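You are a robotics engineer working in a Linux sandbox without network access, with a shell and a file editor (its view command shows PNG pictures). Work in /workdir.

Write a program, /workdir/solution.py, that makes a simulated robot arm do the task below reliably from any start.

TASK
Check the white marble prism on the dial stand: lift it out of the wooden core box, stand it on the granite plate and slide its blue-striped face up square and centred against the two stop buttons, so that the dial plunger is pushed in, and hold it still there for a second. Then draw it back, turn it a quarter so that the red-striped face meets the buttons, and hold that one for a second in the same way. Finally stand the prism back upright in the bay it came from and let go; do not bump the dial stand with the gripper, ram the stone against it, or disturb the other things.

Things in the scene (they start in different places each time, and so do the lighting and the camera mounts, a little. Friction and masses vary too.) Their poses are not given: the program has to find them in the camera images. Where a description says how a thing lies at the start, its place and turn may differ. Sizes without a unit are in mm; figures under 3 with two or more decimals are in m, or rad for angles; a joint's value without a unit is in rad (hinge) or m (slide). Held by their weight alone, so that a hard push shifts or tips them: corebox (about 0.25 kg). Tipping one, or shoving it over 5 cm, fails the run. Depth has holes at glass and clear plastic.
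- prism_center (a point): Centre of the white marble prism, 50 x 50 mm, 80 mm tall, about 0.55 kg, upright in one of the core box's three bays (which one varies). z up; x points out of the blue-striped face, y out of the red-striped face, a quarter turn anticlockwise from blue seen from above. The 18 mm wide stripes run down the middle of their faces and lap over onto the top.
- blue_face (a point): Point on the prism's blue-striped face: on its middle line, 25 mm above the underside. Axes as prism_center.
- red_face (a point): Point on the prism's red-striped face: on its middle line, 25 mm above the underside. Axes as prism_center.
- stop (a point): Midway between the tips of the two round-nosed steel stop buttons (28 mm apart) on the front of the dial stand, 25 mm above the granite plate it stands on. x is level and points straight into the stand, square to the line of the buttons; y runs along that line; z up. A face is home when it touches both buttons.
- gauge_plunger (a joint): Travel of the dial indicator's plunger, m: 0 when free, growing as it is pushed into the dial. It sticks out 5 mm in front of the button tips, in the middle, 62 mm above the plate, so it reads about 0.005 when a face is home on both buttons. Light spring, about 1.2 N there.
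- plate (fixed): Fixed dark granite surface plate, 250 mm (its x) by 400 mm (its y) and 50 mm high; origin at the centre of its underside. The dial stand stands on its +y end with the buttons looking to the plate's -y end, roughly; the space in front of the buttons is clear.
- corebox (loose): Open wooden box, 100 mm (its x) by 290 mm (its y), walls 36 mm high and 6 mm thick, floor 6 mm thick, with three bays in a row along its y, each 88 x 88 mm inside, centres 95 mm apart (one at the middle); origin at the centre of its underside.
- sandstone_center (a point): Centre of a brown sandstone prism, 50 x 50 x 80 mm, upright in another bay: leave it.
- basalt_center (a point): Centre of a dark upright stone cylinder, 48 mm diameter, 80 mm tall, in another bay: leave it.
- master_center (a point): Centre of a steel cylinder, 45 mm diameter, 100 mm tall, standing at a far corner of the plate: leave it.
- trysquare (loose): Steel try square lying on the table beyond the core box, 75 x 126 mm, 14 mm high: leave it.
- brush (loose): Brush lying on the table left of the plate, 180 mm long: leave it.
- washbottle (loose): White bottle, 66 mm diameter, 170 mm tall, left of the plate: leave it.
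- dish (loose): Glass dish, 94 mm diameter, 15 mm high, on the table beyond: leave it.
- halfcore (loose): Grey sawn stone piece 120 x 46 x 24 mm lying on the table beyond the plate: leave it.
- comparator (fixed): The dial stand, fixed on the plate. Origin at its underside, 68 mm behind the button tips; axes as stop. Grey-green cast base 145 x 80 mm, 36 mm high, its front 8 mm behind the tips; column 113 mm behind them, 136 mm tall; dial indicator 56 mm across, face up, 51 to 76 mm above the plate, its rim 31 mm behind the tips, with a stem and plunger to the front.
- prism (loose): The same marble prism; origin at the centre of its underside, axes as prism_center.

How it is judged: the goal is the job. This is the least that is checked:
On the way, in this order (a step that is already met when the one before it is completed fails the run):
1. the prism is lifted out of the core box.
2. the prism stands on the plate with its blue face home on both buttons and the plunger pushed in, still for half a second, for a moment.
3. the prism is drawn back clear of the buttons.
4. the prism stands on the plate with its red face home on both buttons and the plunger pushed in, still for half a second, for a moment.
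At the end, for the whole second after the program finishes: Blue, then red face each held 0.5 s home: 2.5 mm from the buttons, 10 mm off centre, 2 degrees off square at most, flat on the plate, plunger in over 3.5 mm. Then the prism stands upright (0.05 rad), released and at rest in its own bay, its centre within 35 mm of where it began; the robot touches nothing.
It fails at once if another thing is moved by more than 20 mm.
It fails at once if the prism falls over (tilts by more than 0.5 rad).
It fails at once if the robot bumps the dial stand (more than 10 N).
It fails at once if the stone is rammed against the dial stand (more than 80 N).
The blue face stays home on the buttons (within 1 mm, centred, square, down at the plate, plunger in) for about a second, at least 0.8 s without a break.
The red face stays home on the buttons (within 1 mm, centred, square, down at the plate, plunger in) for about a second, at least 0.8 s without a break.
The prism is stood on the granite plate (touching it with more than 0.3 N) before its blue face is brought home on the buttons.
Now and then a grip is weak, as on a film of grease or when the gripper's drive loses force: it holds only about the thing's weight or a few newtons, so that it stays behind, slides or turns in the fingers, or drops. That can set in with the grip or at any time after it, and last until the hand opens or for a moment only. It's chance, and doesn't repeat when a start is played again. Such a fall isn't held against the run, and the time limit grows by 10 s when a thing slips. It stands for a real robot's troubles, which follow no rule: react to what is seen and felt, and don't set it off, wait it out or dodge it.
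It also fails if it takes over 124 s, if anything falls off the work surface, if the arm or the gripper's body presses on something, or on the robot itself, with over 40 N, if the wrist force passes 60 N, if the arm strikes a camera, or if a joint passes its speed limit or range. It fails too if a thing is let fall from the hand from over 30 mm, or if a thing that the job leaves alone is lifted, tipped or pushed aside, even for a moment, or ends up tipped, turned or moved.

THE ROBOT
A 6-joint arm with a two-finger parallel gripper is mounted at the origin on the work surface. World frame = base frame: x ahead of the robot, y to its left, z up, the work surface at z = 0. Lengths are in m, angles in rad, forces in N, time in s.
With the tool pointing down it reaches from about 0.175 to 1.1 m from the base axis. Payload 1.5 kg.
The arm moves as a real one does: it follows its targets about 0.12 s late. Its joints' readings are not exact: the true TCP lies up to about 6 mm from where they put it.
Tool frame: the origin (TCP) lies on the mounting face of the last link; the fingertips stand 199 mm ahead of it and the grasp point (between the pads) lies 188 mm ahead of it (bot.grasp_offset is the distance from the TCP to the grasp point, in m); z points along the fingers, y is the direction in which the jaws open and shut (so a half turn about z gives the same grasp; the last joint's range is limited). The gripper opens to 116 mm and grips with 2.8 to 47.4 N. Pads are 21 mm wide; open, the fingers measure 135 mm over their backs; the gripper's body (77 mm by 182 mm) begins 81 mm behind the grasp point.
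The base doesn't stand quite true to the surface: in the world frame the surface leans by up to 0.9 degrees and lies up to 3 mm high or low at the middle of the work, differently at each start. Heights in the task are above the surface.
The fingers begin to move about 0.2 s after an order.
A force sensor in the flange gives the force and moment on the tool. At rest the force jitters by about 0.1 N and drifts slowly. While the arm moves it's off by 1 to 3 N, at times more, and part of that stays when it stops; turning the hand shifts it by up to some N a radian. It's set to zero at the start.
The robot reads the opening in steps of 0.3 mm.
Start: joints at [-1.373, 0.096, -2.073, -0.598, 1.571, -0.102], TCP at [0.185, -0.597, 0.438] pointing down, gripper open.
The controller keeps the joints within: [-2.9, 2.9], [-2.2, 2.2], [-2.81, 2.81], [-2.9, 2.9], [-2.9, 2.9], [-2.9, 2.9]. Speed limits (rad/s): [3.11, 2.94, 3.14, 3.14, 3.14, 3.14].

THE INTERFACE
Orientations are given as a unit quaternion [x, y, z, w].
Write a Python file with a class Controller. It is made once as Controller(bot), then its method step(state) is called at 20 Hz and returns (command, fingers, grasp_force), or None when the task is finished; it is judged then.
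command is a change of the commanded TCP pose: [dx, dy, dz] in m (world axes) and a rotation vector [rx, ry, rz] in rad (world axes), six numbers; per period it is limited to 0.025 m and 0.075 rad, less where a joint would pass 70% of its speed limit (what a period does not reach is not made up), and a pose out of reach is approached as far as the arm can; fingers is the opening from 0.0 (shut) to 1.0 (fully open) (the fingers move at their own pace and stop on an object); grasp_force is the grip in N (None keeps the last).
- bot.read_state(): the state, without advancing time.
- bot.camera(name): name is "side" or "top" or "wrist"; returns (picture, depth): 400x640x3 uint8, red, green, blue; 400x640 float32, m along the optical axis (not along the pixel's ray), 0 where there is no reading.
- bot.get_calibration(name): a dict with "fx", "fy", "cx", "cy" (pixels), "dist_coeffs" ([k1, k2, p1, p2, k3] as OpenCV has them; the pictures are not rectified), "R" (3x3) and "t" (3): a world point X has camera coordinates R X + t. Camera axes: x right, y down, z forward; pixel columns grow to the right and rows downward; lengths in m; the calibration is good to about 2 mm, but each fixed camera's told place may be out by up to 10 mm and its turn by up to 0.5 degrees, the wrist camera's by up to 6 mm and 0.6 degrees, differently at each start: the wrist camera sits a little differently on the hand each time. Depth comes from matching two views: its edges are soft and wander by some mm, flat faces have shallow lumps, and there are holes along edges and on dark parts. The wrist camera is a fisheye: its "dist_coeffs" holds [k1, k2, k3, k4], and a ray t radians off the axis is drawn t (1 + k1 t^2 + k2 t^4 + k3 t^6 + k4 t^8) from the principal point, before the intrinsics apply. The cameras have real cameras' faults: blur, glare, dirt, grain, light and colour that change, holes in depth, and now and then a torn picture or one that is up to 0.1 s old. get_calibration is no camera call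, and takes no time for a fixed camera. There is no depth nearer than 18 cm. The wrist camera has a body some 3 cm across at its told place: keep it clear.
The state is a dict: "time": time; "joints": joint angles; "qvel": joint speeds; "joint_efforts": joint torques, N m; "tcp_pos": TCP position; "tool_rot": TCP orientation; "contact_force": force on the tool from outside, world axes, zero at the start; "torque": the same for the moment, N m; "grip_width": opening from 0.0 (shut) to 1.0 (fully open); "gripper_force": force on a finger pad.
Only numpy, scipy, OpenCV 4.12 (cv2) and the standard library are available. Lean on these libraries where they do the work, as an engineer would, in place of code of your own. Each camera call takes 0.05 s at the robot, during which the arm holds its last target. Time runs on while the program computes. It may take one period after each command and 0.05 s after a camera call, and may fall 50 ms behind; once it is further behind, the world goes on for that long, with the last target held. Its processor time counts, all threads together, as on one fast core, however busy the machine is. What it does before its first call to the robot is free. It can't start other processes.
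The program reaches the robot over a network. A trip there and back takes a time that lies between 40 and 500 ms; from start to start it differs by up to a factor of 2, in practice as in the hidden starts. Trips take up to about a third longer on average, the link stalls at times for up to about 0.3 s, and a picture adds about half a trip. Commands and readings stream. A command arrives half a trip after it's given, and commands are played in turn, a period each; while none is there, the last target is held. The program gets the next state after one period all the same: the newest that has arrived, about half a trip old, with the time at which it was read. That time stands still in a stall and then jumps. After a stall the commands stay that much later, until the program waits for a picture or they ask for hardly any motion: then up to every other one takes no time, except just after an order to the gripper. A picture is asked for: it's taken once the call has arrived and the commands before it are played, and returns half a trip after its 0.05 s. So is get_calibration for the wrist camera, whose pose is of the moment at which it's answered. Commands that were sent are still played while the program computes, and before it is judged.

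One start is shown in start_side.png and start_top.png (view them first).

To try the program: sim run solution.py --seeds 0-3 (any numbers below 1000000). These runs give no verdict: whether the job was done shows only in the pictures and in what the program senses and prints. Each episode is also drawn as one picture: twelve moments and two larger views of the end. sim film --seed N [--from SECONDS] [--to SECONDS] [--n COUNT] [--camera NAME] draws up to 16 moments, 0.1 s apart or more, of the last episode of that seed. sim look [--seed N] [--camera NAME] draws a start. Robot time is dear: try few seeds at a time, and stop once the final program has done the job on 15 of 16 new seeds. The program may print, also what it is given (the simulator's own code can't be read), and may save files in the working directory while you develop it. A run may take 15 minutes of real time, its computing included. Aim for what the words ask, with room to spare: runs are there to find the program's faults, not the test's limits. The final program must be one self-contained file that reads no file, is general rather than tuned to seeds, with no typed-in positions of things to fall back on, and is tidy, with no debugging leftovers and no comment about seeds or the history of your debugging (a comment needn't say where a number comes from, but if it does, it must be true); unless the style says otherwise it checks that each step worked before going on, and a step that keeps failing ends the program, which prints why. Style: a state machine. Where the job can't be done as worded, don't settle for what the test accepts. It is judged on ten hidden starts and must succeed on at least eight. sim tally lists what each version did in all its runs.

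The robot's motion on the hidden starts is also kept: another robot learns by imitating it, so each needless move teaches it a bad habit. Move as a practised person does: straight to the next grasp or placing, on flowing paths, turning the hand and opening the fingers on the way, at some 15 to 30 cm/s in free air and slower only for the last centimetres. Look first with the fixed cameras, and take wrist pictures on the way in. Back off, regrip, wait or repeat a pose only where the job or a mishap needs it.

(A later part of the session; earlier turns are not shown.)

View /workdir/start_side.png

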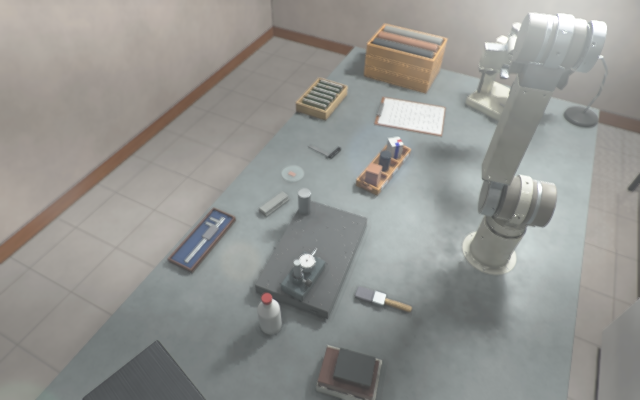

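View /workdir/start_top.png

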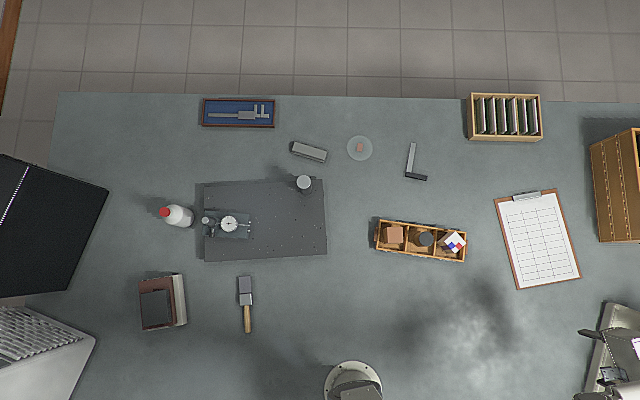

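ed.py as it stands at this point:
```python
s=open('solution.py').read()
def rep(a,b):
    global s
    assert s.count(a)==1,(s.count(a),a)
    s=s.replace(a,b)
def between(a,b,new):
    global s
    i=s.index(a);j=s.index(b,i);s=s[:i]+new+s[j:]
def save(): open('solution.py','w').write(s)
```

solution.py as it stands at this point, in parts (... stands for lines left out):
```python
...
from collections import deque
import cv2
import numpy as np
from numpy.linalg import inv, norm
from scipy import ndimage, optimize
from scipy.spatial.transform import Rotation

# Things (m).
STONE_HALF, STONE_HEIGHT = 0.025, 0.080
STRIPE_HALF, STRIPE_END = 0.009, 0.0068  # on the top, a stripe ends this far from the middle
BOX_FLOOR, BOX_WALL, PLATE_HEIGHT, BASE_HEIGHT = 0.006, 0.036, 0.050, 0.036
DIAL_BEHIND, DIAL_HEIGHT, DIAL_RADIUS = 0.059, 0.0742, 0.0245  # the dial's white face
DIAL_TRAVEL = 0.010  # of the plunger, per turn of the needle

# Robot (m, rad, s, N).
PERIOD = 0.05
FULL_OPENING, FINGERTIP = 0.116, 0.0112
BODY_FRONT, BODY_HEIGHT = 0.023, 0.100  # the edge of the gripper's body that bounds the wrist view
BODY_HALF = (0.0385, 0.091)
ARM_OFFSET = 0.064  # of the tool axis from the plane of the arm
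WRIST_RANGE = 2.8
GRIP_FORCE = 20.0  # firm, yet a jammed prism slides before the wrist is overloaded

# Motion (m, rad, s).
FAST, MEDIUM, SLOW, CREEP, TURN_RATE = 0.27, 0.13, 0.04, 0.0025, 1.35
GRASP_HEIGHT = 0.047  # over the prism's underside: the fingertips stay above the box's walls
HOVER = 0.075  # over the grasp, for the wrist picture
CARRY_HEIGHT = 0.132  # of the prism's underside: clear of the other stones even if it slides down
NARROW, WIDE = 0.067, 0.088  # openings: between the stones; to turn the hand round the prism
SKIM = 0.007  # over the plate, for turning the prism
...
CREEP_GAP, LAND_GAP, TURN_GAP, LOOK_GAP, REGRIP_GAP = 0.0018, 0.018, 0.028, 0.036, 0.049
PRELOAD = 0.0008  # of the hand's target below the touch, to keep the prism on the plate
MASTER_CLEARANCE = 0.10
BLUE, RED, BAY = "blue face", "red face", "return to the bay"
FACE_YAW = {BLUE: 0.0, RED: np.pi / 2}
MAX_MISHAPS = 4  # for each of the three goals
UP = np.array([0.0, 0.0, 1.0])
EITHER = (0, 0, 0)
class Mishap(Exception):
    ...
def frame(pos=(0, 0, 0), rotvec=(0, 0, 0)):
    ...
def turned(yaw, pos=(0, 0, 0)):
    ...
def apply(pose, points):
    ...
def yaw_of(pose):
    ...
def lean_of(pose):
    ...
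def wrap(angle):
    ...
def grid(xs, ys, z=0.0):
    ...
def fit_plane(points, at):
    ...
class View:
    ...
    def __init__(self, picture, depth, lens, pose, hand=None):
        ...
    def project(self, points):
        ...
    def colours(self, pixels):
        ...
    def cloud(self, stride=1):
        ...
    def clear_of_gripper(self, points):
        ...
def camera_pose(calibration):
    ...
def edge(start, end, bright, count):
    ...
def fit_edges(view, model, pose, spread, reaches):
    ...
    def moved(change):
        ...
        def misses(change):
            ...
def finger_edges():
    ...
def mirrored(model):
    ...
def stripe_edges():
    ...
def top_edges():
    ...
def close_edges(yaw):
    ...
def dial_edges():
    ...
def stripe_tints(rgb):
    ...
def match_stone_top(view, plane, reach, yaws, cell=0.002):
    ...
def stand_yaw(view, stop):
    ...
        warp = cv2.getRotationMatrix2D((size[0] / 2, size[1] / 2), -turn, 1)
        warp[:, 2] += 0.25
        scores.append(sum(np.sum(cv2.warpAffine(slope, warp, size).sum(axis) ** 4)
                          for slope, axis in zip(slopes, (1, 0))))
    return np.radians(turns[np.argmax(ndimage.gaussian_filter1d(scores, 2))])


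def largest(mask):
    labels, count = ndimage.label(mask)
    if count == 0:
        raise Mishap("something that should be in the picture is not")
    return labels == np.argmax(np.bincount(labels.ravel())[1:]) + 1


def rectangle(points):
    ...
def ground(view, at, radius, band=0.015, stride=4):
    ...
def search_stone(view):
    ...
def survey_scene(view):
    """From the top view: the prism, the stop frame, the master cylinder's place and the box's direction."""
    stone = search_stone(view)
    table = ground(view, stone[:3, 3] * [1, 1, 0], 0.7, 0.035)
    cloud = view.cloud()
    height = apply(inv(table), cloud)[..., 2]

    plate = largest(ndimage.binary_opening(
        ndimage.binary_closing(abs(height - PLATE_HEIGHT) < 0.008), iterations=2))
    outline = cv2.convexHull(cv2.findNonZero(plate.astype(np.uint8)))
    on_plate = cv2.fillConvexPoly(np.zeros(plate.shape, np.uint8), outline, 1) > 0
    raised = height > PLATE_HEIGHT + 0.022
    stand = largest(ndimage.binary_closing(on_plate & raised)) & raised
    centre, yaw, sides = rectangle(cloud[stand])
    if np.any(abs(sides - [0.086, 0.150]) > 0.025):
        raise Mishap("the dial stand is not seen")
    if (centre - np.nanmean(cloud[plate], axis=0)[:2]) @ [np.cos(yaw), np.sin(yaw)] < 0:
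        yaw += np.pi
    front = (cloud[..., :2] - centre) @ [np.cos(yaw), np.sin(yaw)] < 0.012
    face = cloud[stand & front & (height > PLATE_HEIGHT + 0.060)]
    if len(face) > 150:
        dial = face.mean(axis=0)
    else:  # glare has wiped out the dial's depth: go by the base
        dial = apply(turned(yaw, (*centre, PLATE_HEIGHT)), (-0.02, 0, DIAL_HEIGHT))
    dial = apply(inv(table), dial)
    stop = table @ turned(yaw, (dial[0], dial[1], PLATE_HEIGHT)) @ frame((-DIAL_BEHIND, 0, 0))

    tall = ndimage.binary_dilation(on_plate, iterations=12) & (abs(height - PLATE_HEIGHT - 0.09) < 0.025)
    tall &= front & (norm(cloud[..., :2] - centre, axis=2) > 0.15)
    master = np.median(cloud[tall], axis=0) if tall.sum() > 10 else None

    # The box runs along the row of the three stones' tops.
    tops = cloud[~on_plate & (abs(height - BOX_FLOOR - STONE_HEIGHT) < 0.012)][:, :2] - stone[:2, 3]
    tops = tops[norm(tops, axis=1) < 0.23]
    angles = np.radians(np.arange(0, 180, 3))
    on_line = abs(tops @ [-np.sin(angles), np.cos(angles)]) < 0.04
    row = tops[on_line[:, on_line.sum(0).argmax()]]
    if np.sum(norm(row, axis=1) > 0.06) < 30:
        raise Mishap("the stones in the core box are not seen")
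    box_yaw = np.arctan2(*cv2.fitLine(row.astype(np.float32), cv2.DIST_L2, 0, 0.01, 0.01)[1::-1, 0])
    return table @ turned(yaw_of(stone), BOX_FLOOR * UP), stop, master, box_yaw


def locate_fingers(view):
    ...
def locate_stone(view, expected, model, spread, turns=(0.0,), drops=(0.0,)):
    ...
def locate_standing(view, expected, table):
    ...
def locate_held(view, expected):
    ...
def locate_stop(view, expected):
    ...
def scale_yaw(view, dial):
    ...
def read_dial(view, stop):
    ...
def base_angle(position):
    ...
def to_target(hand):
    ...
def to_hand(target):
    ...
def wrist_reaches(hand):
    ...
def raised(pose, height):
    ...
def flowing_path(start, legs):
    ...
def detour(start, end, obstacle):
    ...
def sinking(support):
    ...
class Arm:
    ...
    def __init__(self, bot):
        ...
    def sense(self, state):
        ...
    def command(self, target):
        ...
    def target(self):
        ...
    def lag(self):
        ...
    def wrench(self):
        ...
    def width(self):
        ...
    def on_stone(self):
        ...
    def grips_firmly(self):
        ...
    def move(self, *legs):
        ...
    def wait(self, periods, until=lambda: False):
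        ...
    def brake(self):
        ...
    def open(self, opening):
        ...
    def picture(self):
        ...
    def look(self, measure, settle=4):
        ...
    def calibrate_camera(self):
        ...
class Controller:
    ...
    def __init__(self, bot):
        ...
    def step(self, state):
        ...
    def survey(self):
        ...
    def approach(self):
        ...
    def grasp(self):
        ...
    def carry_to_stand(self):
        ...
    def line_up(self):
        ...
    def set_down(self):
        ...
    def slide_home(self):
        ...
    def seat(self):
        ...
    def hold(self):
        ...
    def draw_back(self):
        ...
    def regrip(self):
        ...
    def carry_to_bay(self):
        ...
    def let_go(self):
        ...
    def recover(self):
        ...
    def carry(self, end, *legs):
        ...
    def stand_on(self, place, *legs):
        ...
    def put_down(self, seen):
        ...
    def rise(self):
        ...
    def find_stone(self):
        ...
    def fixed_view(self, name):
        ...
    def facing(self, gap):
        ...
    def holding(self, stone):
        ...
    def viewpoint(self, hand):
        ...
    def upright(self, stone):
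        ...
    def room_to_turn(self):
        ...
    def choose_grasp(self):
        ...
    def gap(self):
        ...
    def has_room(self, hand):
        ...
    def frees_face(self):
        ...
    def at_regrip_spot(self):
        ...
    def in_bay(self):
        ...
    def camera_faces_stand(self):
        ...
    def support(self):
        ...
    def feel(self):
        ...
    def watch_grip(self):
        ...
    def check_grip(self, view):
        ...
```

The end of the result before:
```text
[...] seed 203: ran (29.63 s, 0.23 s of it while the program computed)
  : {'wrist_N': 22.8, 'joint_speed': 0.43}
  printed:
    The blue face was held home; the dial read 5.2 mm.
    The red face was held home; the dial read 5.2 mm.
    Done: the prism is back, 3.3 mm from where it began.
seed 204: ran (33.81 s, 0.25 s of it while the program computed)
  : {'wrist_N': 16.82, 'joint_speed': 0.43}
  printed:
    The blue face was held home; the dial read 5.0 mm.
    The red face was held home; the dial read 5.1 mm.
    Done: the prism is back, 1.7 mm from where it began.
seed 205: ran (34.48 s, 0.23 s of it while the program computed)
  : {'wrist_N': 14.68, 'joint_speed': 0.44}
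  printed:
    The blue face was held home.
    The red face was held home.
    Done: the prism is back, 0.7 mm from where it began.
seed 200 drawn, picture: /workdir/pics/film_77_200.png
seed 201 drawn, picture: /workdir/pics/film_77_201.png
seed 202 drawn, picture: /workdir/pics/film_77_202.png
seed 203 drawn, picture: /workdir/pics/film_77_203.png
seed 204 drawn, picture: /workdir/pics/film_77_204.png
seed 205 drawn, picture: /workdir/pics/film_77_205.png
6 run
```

```bash
cd /workdir; python3 - <<'E'
from ed import *
rep("BOX_FLOOR, BOX_WALL, PLATE_HEIGHT, BASE_HEIGHT = 0.006, 0.036, 0.050, 0.036","BOX_FLOOR, PLATE_HEIGHT, BASE_HEIGHT = 0.006, 0.050, 0.036")
rep("    raised = height > PLATE","    proud = height > PLATE")
rep("(on_plate & raised)) & raised","(on_plate & proud)) & proud")
rep("WRIST_RANGE = 2.8\n","WRIST_RANGE = 2.75  # of the last joint, less a margin\n")
rep("def largest(mask):","def largest(mask, name):")
rep('"something that should be in the picture is not"','f"the {name} is not seen"')
rep("0.008), iterations=2))",'0.008), iterations=2), "plate")')
rep("(on_plate & proud))",'(on_plate & proud), "dial stand")')
save()
E
sim run solution.py --seeds 300-307 | sed 's/peaks (.*limit)//' | grep -v printed:
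```

```text
seed 300: ran (33.72 s, 0.24 s of it while the program computed)
  : {'wrist_N': 17.69, 'joint_speed': 0.43}
    The blue face was held home; the dial read 5.2 mm.
    The red face was held home; the dial read 5.2 mm.
    Done: the prism is back, 1.8 mm from where it began.
seed 301: ran (32.17 s, 0.24 s of it while the program computed)
  : {'wrist_N': 13.45, 'joint_speed': 0.43}
    The blue face was held home; the dial read 5.0 mm.
    The red face was held home; the dial read 5.1 mm.
    Done: the prism is back, 1.1 mm from where it began.
seed 302: ran (34.12 s, 0.25 s of it while the program computed)
  : {'wrist_N': 11.6, 'joint_speed': 0.44}
    The blue face was held home.
    The red face was held home.
    Done: the prism is back, 1.0 mm from where it began.
seed 303: ran (34.7 s, 0.24 s of it while the program computed)
  : {'wrist_N': 12.4, 'joint_speed': 0.44}
    The blue face was held home.
    The red face was held home.
    Done: the prism is back, 1.5 mm from where it began.
seed 304: ran (32.1 s, 0.21 s of it while the program computed)
  : {'wrist_N': 13.34, 'joint_speed': 0.43}
    The blue face was held home; the dial read 5.1 mm.
    The red face was held home; the dial read 5.1 mm.
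    Done: the prism is back, 1.0 mm from where it began.
seed 305: ran (31.92 s, 0.23 s of it while the program computed)
  : {'wrist_N': 13.68, 'joint_speed': 0.43}
    The blue face was held home; the dial read 5.1 mm.
    The red face was held home; the dial read 5.1 mm.
    Done: the prism is back, 1.6 mm from where it began.
seed 306: ran (34.22 s, 0.23 s of it while the program computed)
  : {'wrist_N': 14.16, 'joint_speed': 0.43}
    The blue face was held home; the dial read 5.2 mm.
    The red face was held home; the dial read 5.1 mm.
    Done: the prism is back, 1.6 mm from where it began.
seed 307: ran (31.12 s, 0.23 s of it while the program computed)
  : {'wrist_N': 13.33, 'joint_speed': 0.43}
    The blue face was held home; the dial read 5.1 mm.
    The red face was held home; the dial read 5.1 mm.
    Done: the prism is back, 1.4 mm from where it began.
seed 300 drawn, picture: /workdir/pics/film_85_300.png
seed 301 drawn, picture: /workdir/pics/film_85_301.png
seed 302 drawn, picture: /workdir/pics/film_85_302.png
seed 303 drawn, picture: /workdir/pics/film_85_303.png
seed 304 drawn, picture: /workdir/pics/film_85_304.png
seed 305 drawn, picture: /workdir/pics/film_85_305.png
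seed 306 drawn, picture: /workdir/pics/film_85_306.png
seed 307 drawn, picture: /workdir/pics/film_85_307.png
8 run
```

```bash
cd /workdir; sim run solution.py --seeds 308-315 | sed 's/peaks (.*limit)//' | grep -v -e printed: -e drawn; python3 - <<'E'
import cv2,glob,numpy as np
ims=[]
for s in range(300,316):
    a=cv2.imread(sorted(glob.glob(f'pics/film_*_{s}.png'))[-1]);t=np.hstack([a[700:975,220:400],a[790:1065,720:1100]]).copy()
    cv2.putText(t,str(s),(4,16),0,.6,(0,255,255),2);ims.append(cv2.resize(t,None,fx=.88,fy=.88,interpolation=cv2.INTER_AREA))
cv2.imwrite('a.png',np.vstack([np.hstack(ims[i:i+4]) for i in range(0,16,4)]))
E
sim film --seed 303 --from 12 --to 28.5 --n 12 --camera top; sim tally | tail -8
```

View /workdir/a.png

```text
seed 308: ran (35.23 s, 0.24 s of it while the program computed)
  : {'wrist_N': 11.69, 'joint_speed': 0.43}
    The blue face was held home; the dial read 5.1 mm.
    The red face was held home; the dial read 5.1 mm.
    Done: the prism is back, 0.3 mm from where it began.
seed 309: ran (29.72 s, 0.23 s of it while the program computed)
  : {'wrist_N': 13.56, 'joint_speed': 0.43}
    The blue face was held home; the dial read 5.1 mm.
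    The red face was held home; the dial read 5.1 mm.
    Done: the prism is back, 0.6 mm from where it began.
seed 310: ran (30.53 s, 0.24 s of it while the program computed)
  : {'wrist_N': 12.02, 'joint_speed': 0.43}
    The blue face was held home; the dial read 5.1 mm.
    The red face was held home; the dial read 5.1 mm.
    Done: the prism is back, 1.1 mm from where it began.
seed 311: ran (34.94 s, 0.23 s of it while the program computed)
  : {'wrist_N': 12.74, 'joint_speed': 0.44}
    The blue face was held home.
    The red face was held home.
    Done: the prism is back, 1.8 mm from where it began.
seed 312: ran (32.07 s, 0.21 s of it while the program computed)
  : {'wrist_N': 11.67, 'joint_speed': 0.43}
    The blue face was held home; the dial read 5.1 mm.
    The red face was held home; the dial read 5.0 mm.
    Done: the prism is back, 1.1 mm from where it began.
seed 313: ran (34.66 s, 0.22 s of it while the program computed)
  : {'wrist_N': 12.0, 'joint_speed': 0.44}
    The blue face was held home.
    The red face was held home.
    Done: the prism is back, 0.8 mm from where it began.
seed 314: ran (33.53 s, 0.23 s of it while the program computed)
  : {'wrist_N': 13.63, 'joint_speed': 0.44}
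    The blue face was held home.
    The red face was held home.
    Done: the prism is back, 0.8 mm from where it began.
seed 315: ran (37.68 s, 0.25 s of it while the program computed)
  : {'wrist_N': 11.92, 'joint_speed': 0.44}
    The blue face was held home.
    The red face was held home.
    Done: the prism is back, 2.4 mm from where it began.
8 run
picture: /workdir/pics/part_2_303.png
version 7, dev.py: 12 runs, on seeds 3-14; peak wrist force 20 N, highest fall 0 mm, largest shift of a thing to be left alone 3 mm
version 8, probe3.py: 20 runs, on seeds 100-119; peak wrist force 0 N, highest fall 0 mm, largest shift of a thing to be left alone 0 mm
version 9, dev.py: 3 runs, on seeds 10-11,14; peak wrist force 16 N, highest fall 27 mm, largest shift of a thing to be left alone 435 mm
version 10, dev.py: 6 runs, on seeds 14-19; peak wrist force 13 N, highest fall 0 mm, largest shift of a thing to be left alone 2 mm
version 11, dev.py: 2 runs, on seeds 17,19; peak wrist force 19 N, highest fall 1 mm, largest shift of a thing to be left alone 1 mm
version 12, dev.py: 2 runs, on seeds 16,18; peak wrist force 15 N, highest fall 0 mm, largest shift of a thing to be left alone 16 mm
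version 13, solution.py: 6 runs, on seeds 200-205; peak wrist force 23 N, highest fall 0 mm, largest shift of a thing to be left alone 2 mm
version 14, solution.py as it stands: 16 runs, on seeds 300-315; peak wrist force 18 N, highest fall 0 mm, largest shift of a thing to be left alone 2 mm
```

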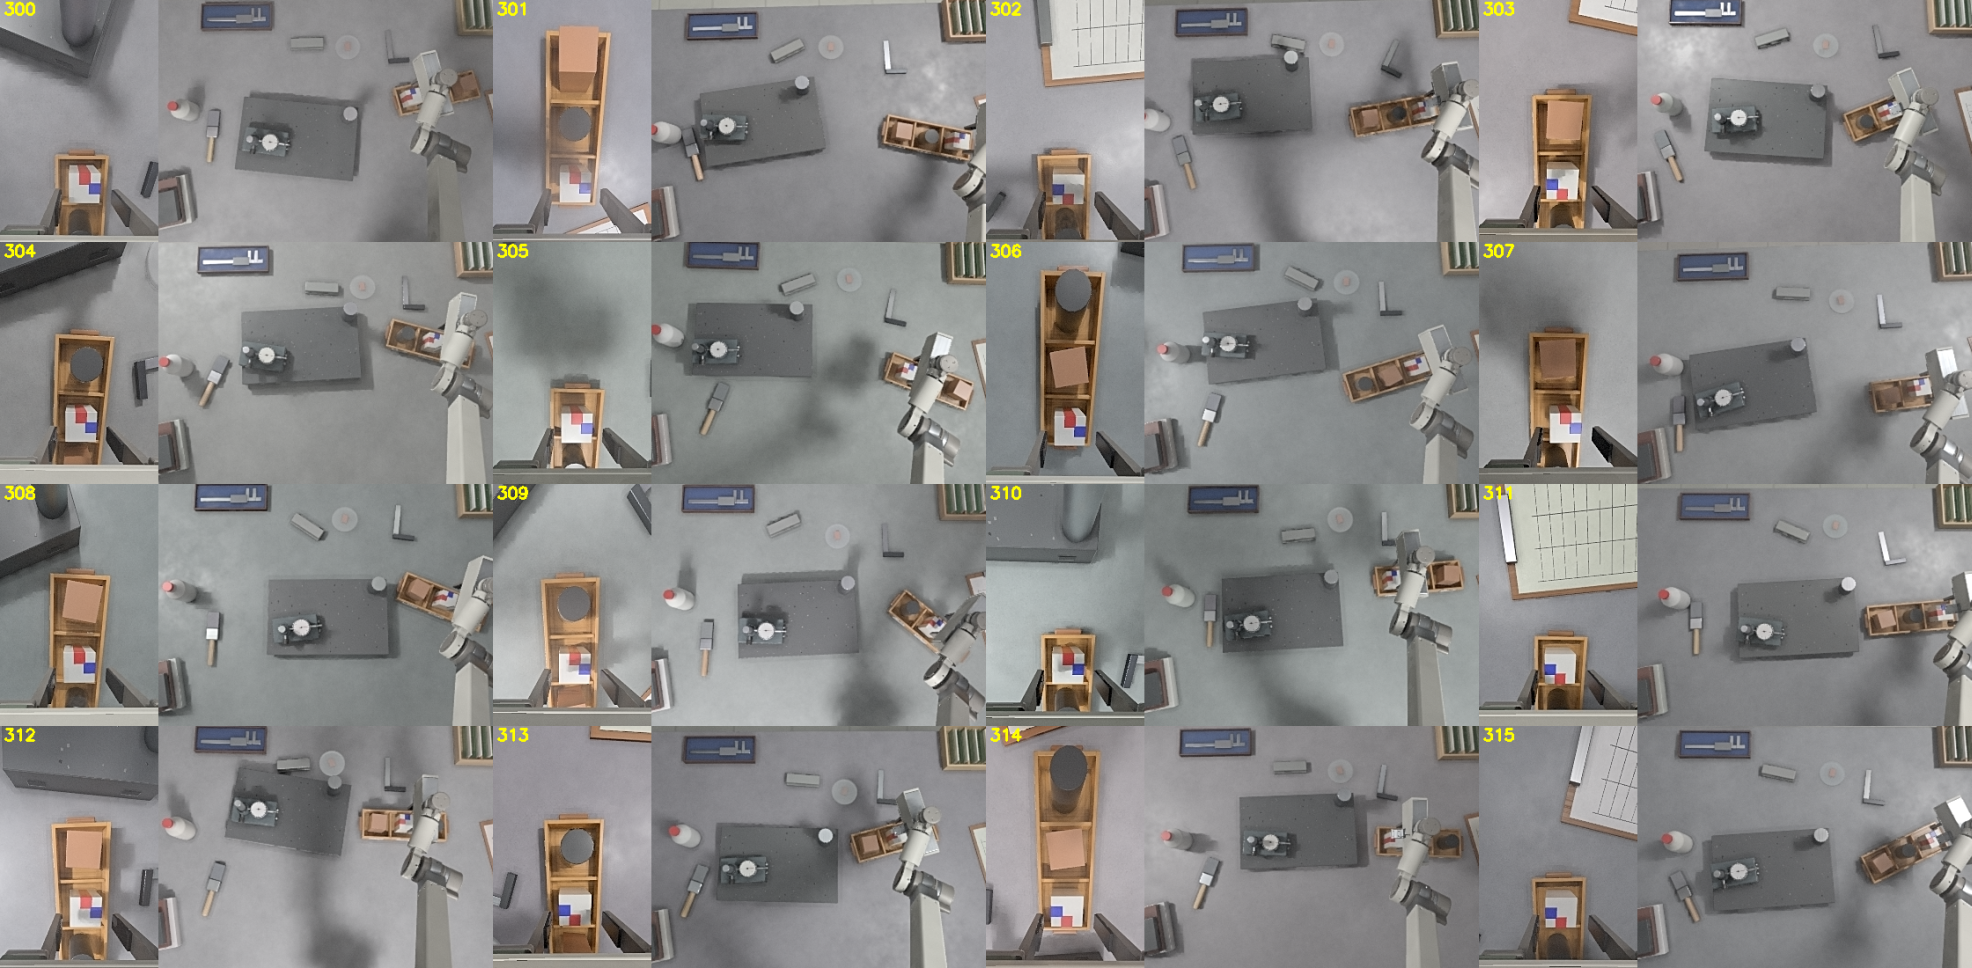

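```bash
cd /workdir; python3 - <<'E'
import cv2,numpy as np
a=cv2.imread('pics/part_2_303.png');h,w=225,300
t=[cv2.resize(a[r*h+85:r*h+145,c*w+75:c*w+155],None,fx=5,fy=5,interpolation=cv2.INTER_CUBIC) for r in range(3) for c in range(4)]
cv2.imwrite('a.png',np.vstack([np.hstack(t[i:i+4]) for i in(0,4,8)]))
E
sim film --seed 303 --from 14.8 --to 26.3 --n 2 --camera side; sim tally | head -8; grep -n "pickle\|open(\|seed" solution.py
```

View /workdir/a.png

```text
picture: /workdir/pics/part_3_303.png
versions 1-2: 9 runs
version 3, probe2.py: 2 runs, on seeds 0-1; peak wrist force 13 N, highest fall 0 mm, largest shift of a thing to be left alone 407 mm
version 4, dev.py: 4 runs, on seeds 0-3; peak wrist force 7 N, highest fall 0 mm, largest shift of a thing to be left alone 484 mm
version 5, dev.py: 3 runs, on seeds 0-2; peak wrist force 9 N, highest fall 0 mm, largest shift of a thing to be left alone 494 mm
version 6, dev.py: 8 runs, on seeds 0-7; peak wrist force 19 N, highest fall 0 mm, largest shift of a thing to be left alone 427 mm
version 7, dev.py: 12 runs, on seeds 3-14; peak wrist force 20 N, highest fall 0 mm, largest shift of a thing to be left alone 3 mm
version 8, probe3.py: 20 runs, on seeds 100-119; peak wrist force 0 N, highest fall 0 mm, largest shift of a thing to be left alone 0 mm
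version 9, dev.py: 3 runs, on seeds 10-11,14; peak wrist force 16 N, highest fall 27 mm, largest shift of a thing to be left alone 435 mm
592:    def open(self, opening):
817:        yield from arm.open(arm.opening)
841:        yield from arm.open(NARROW)
865:        yield from arm.open(max(NARROW, arm.opening))
```

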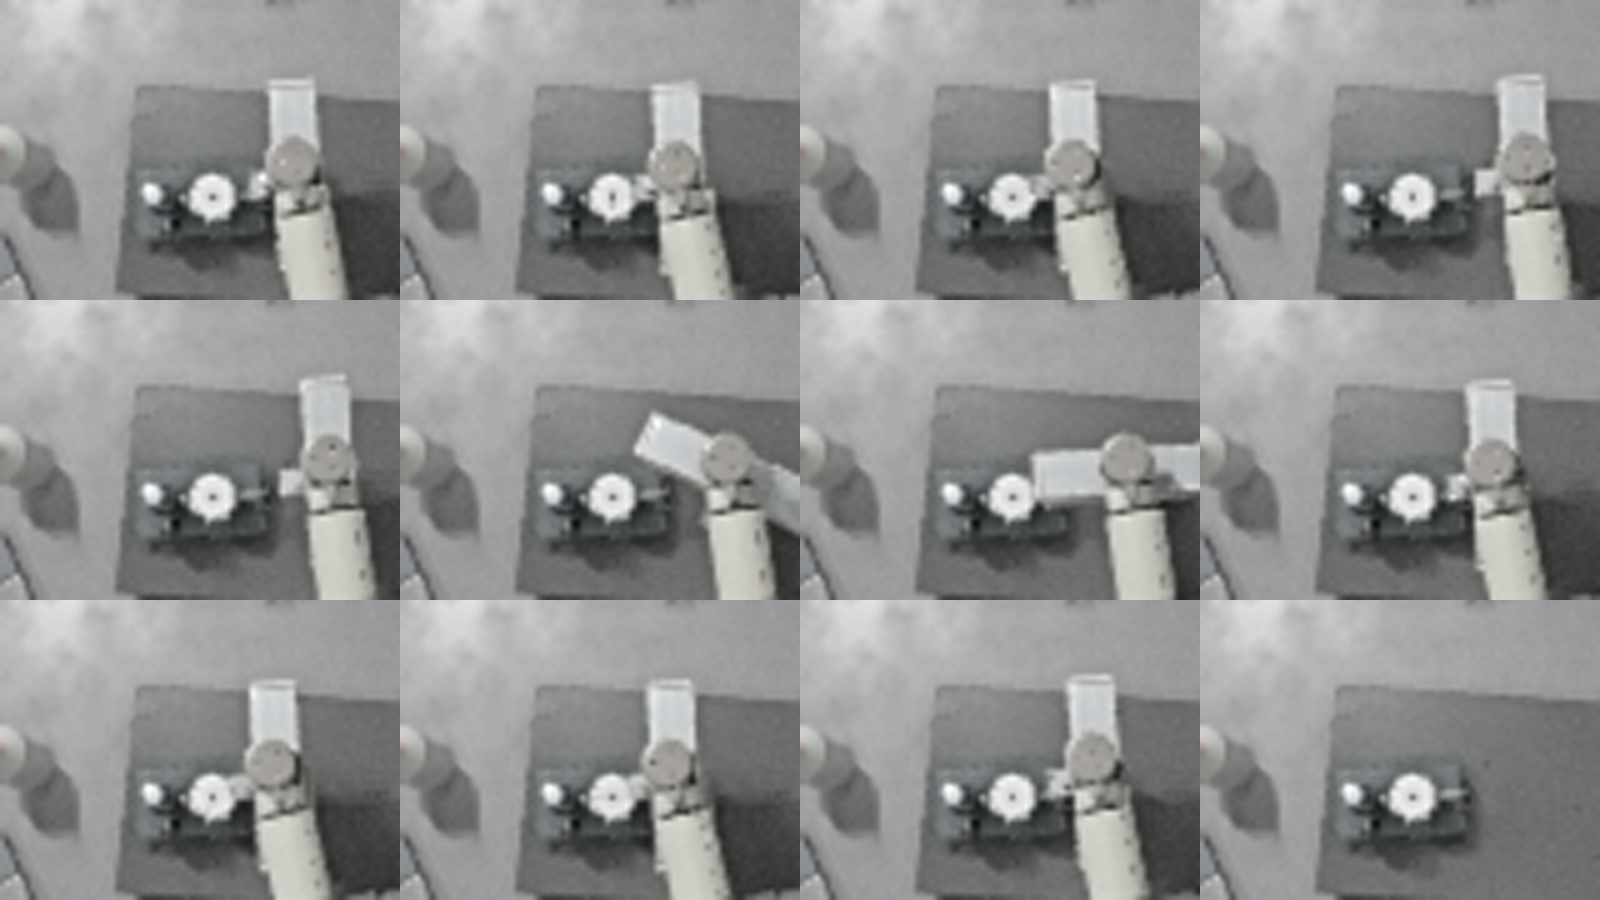

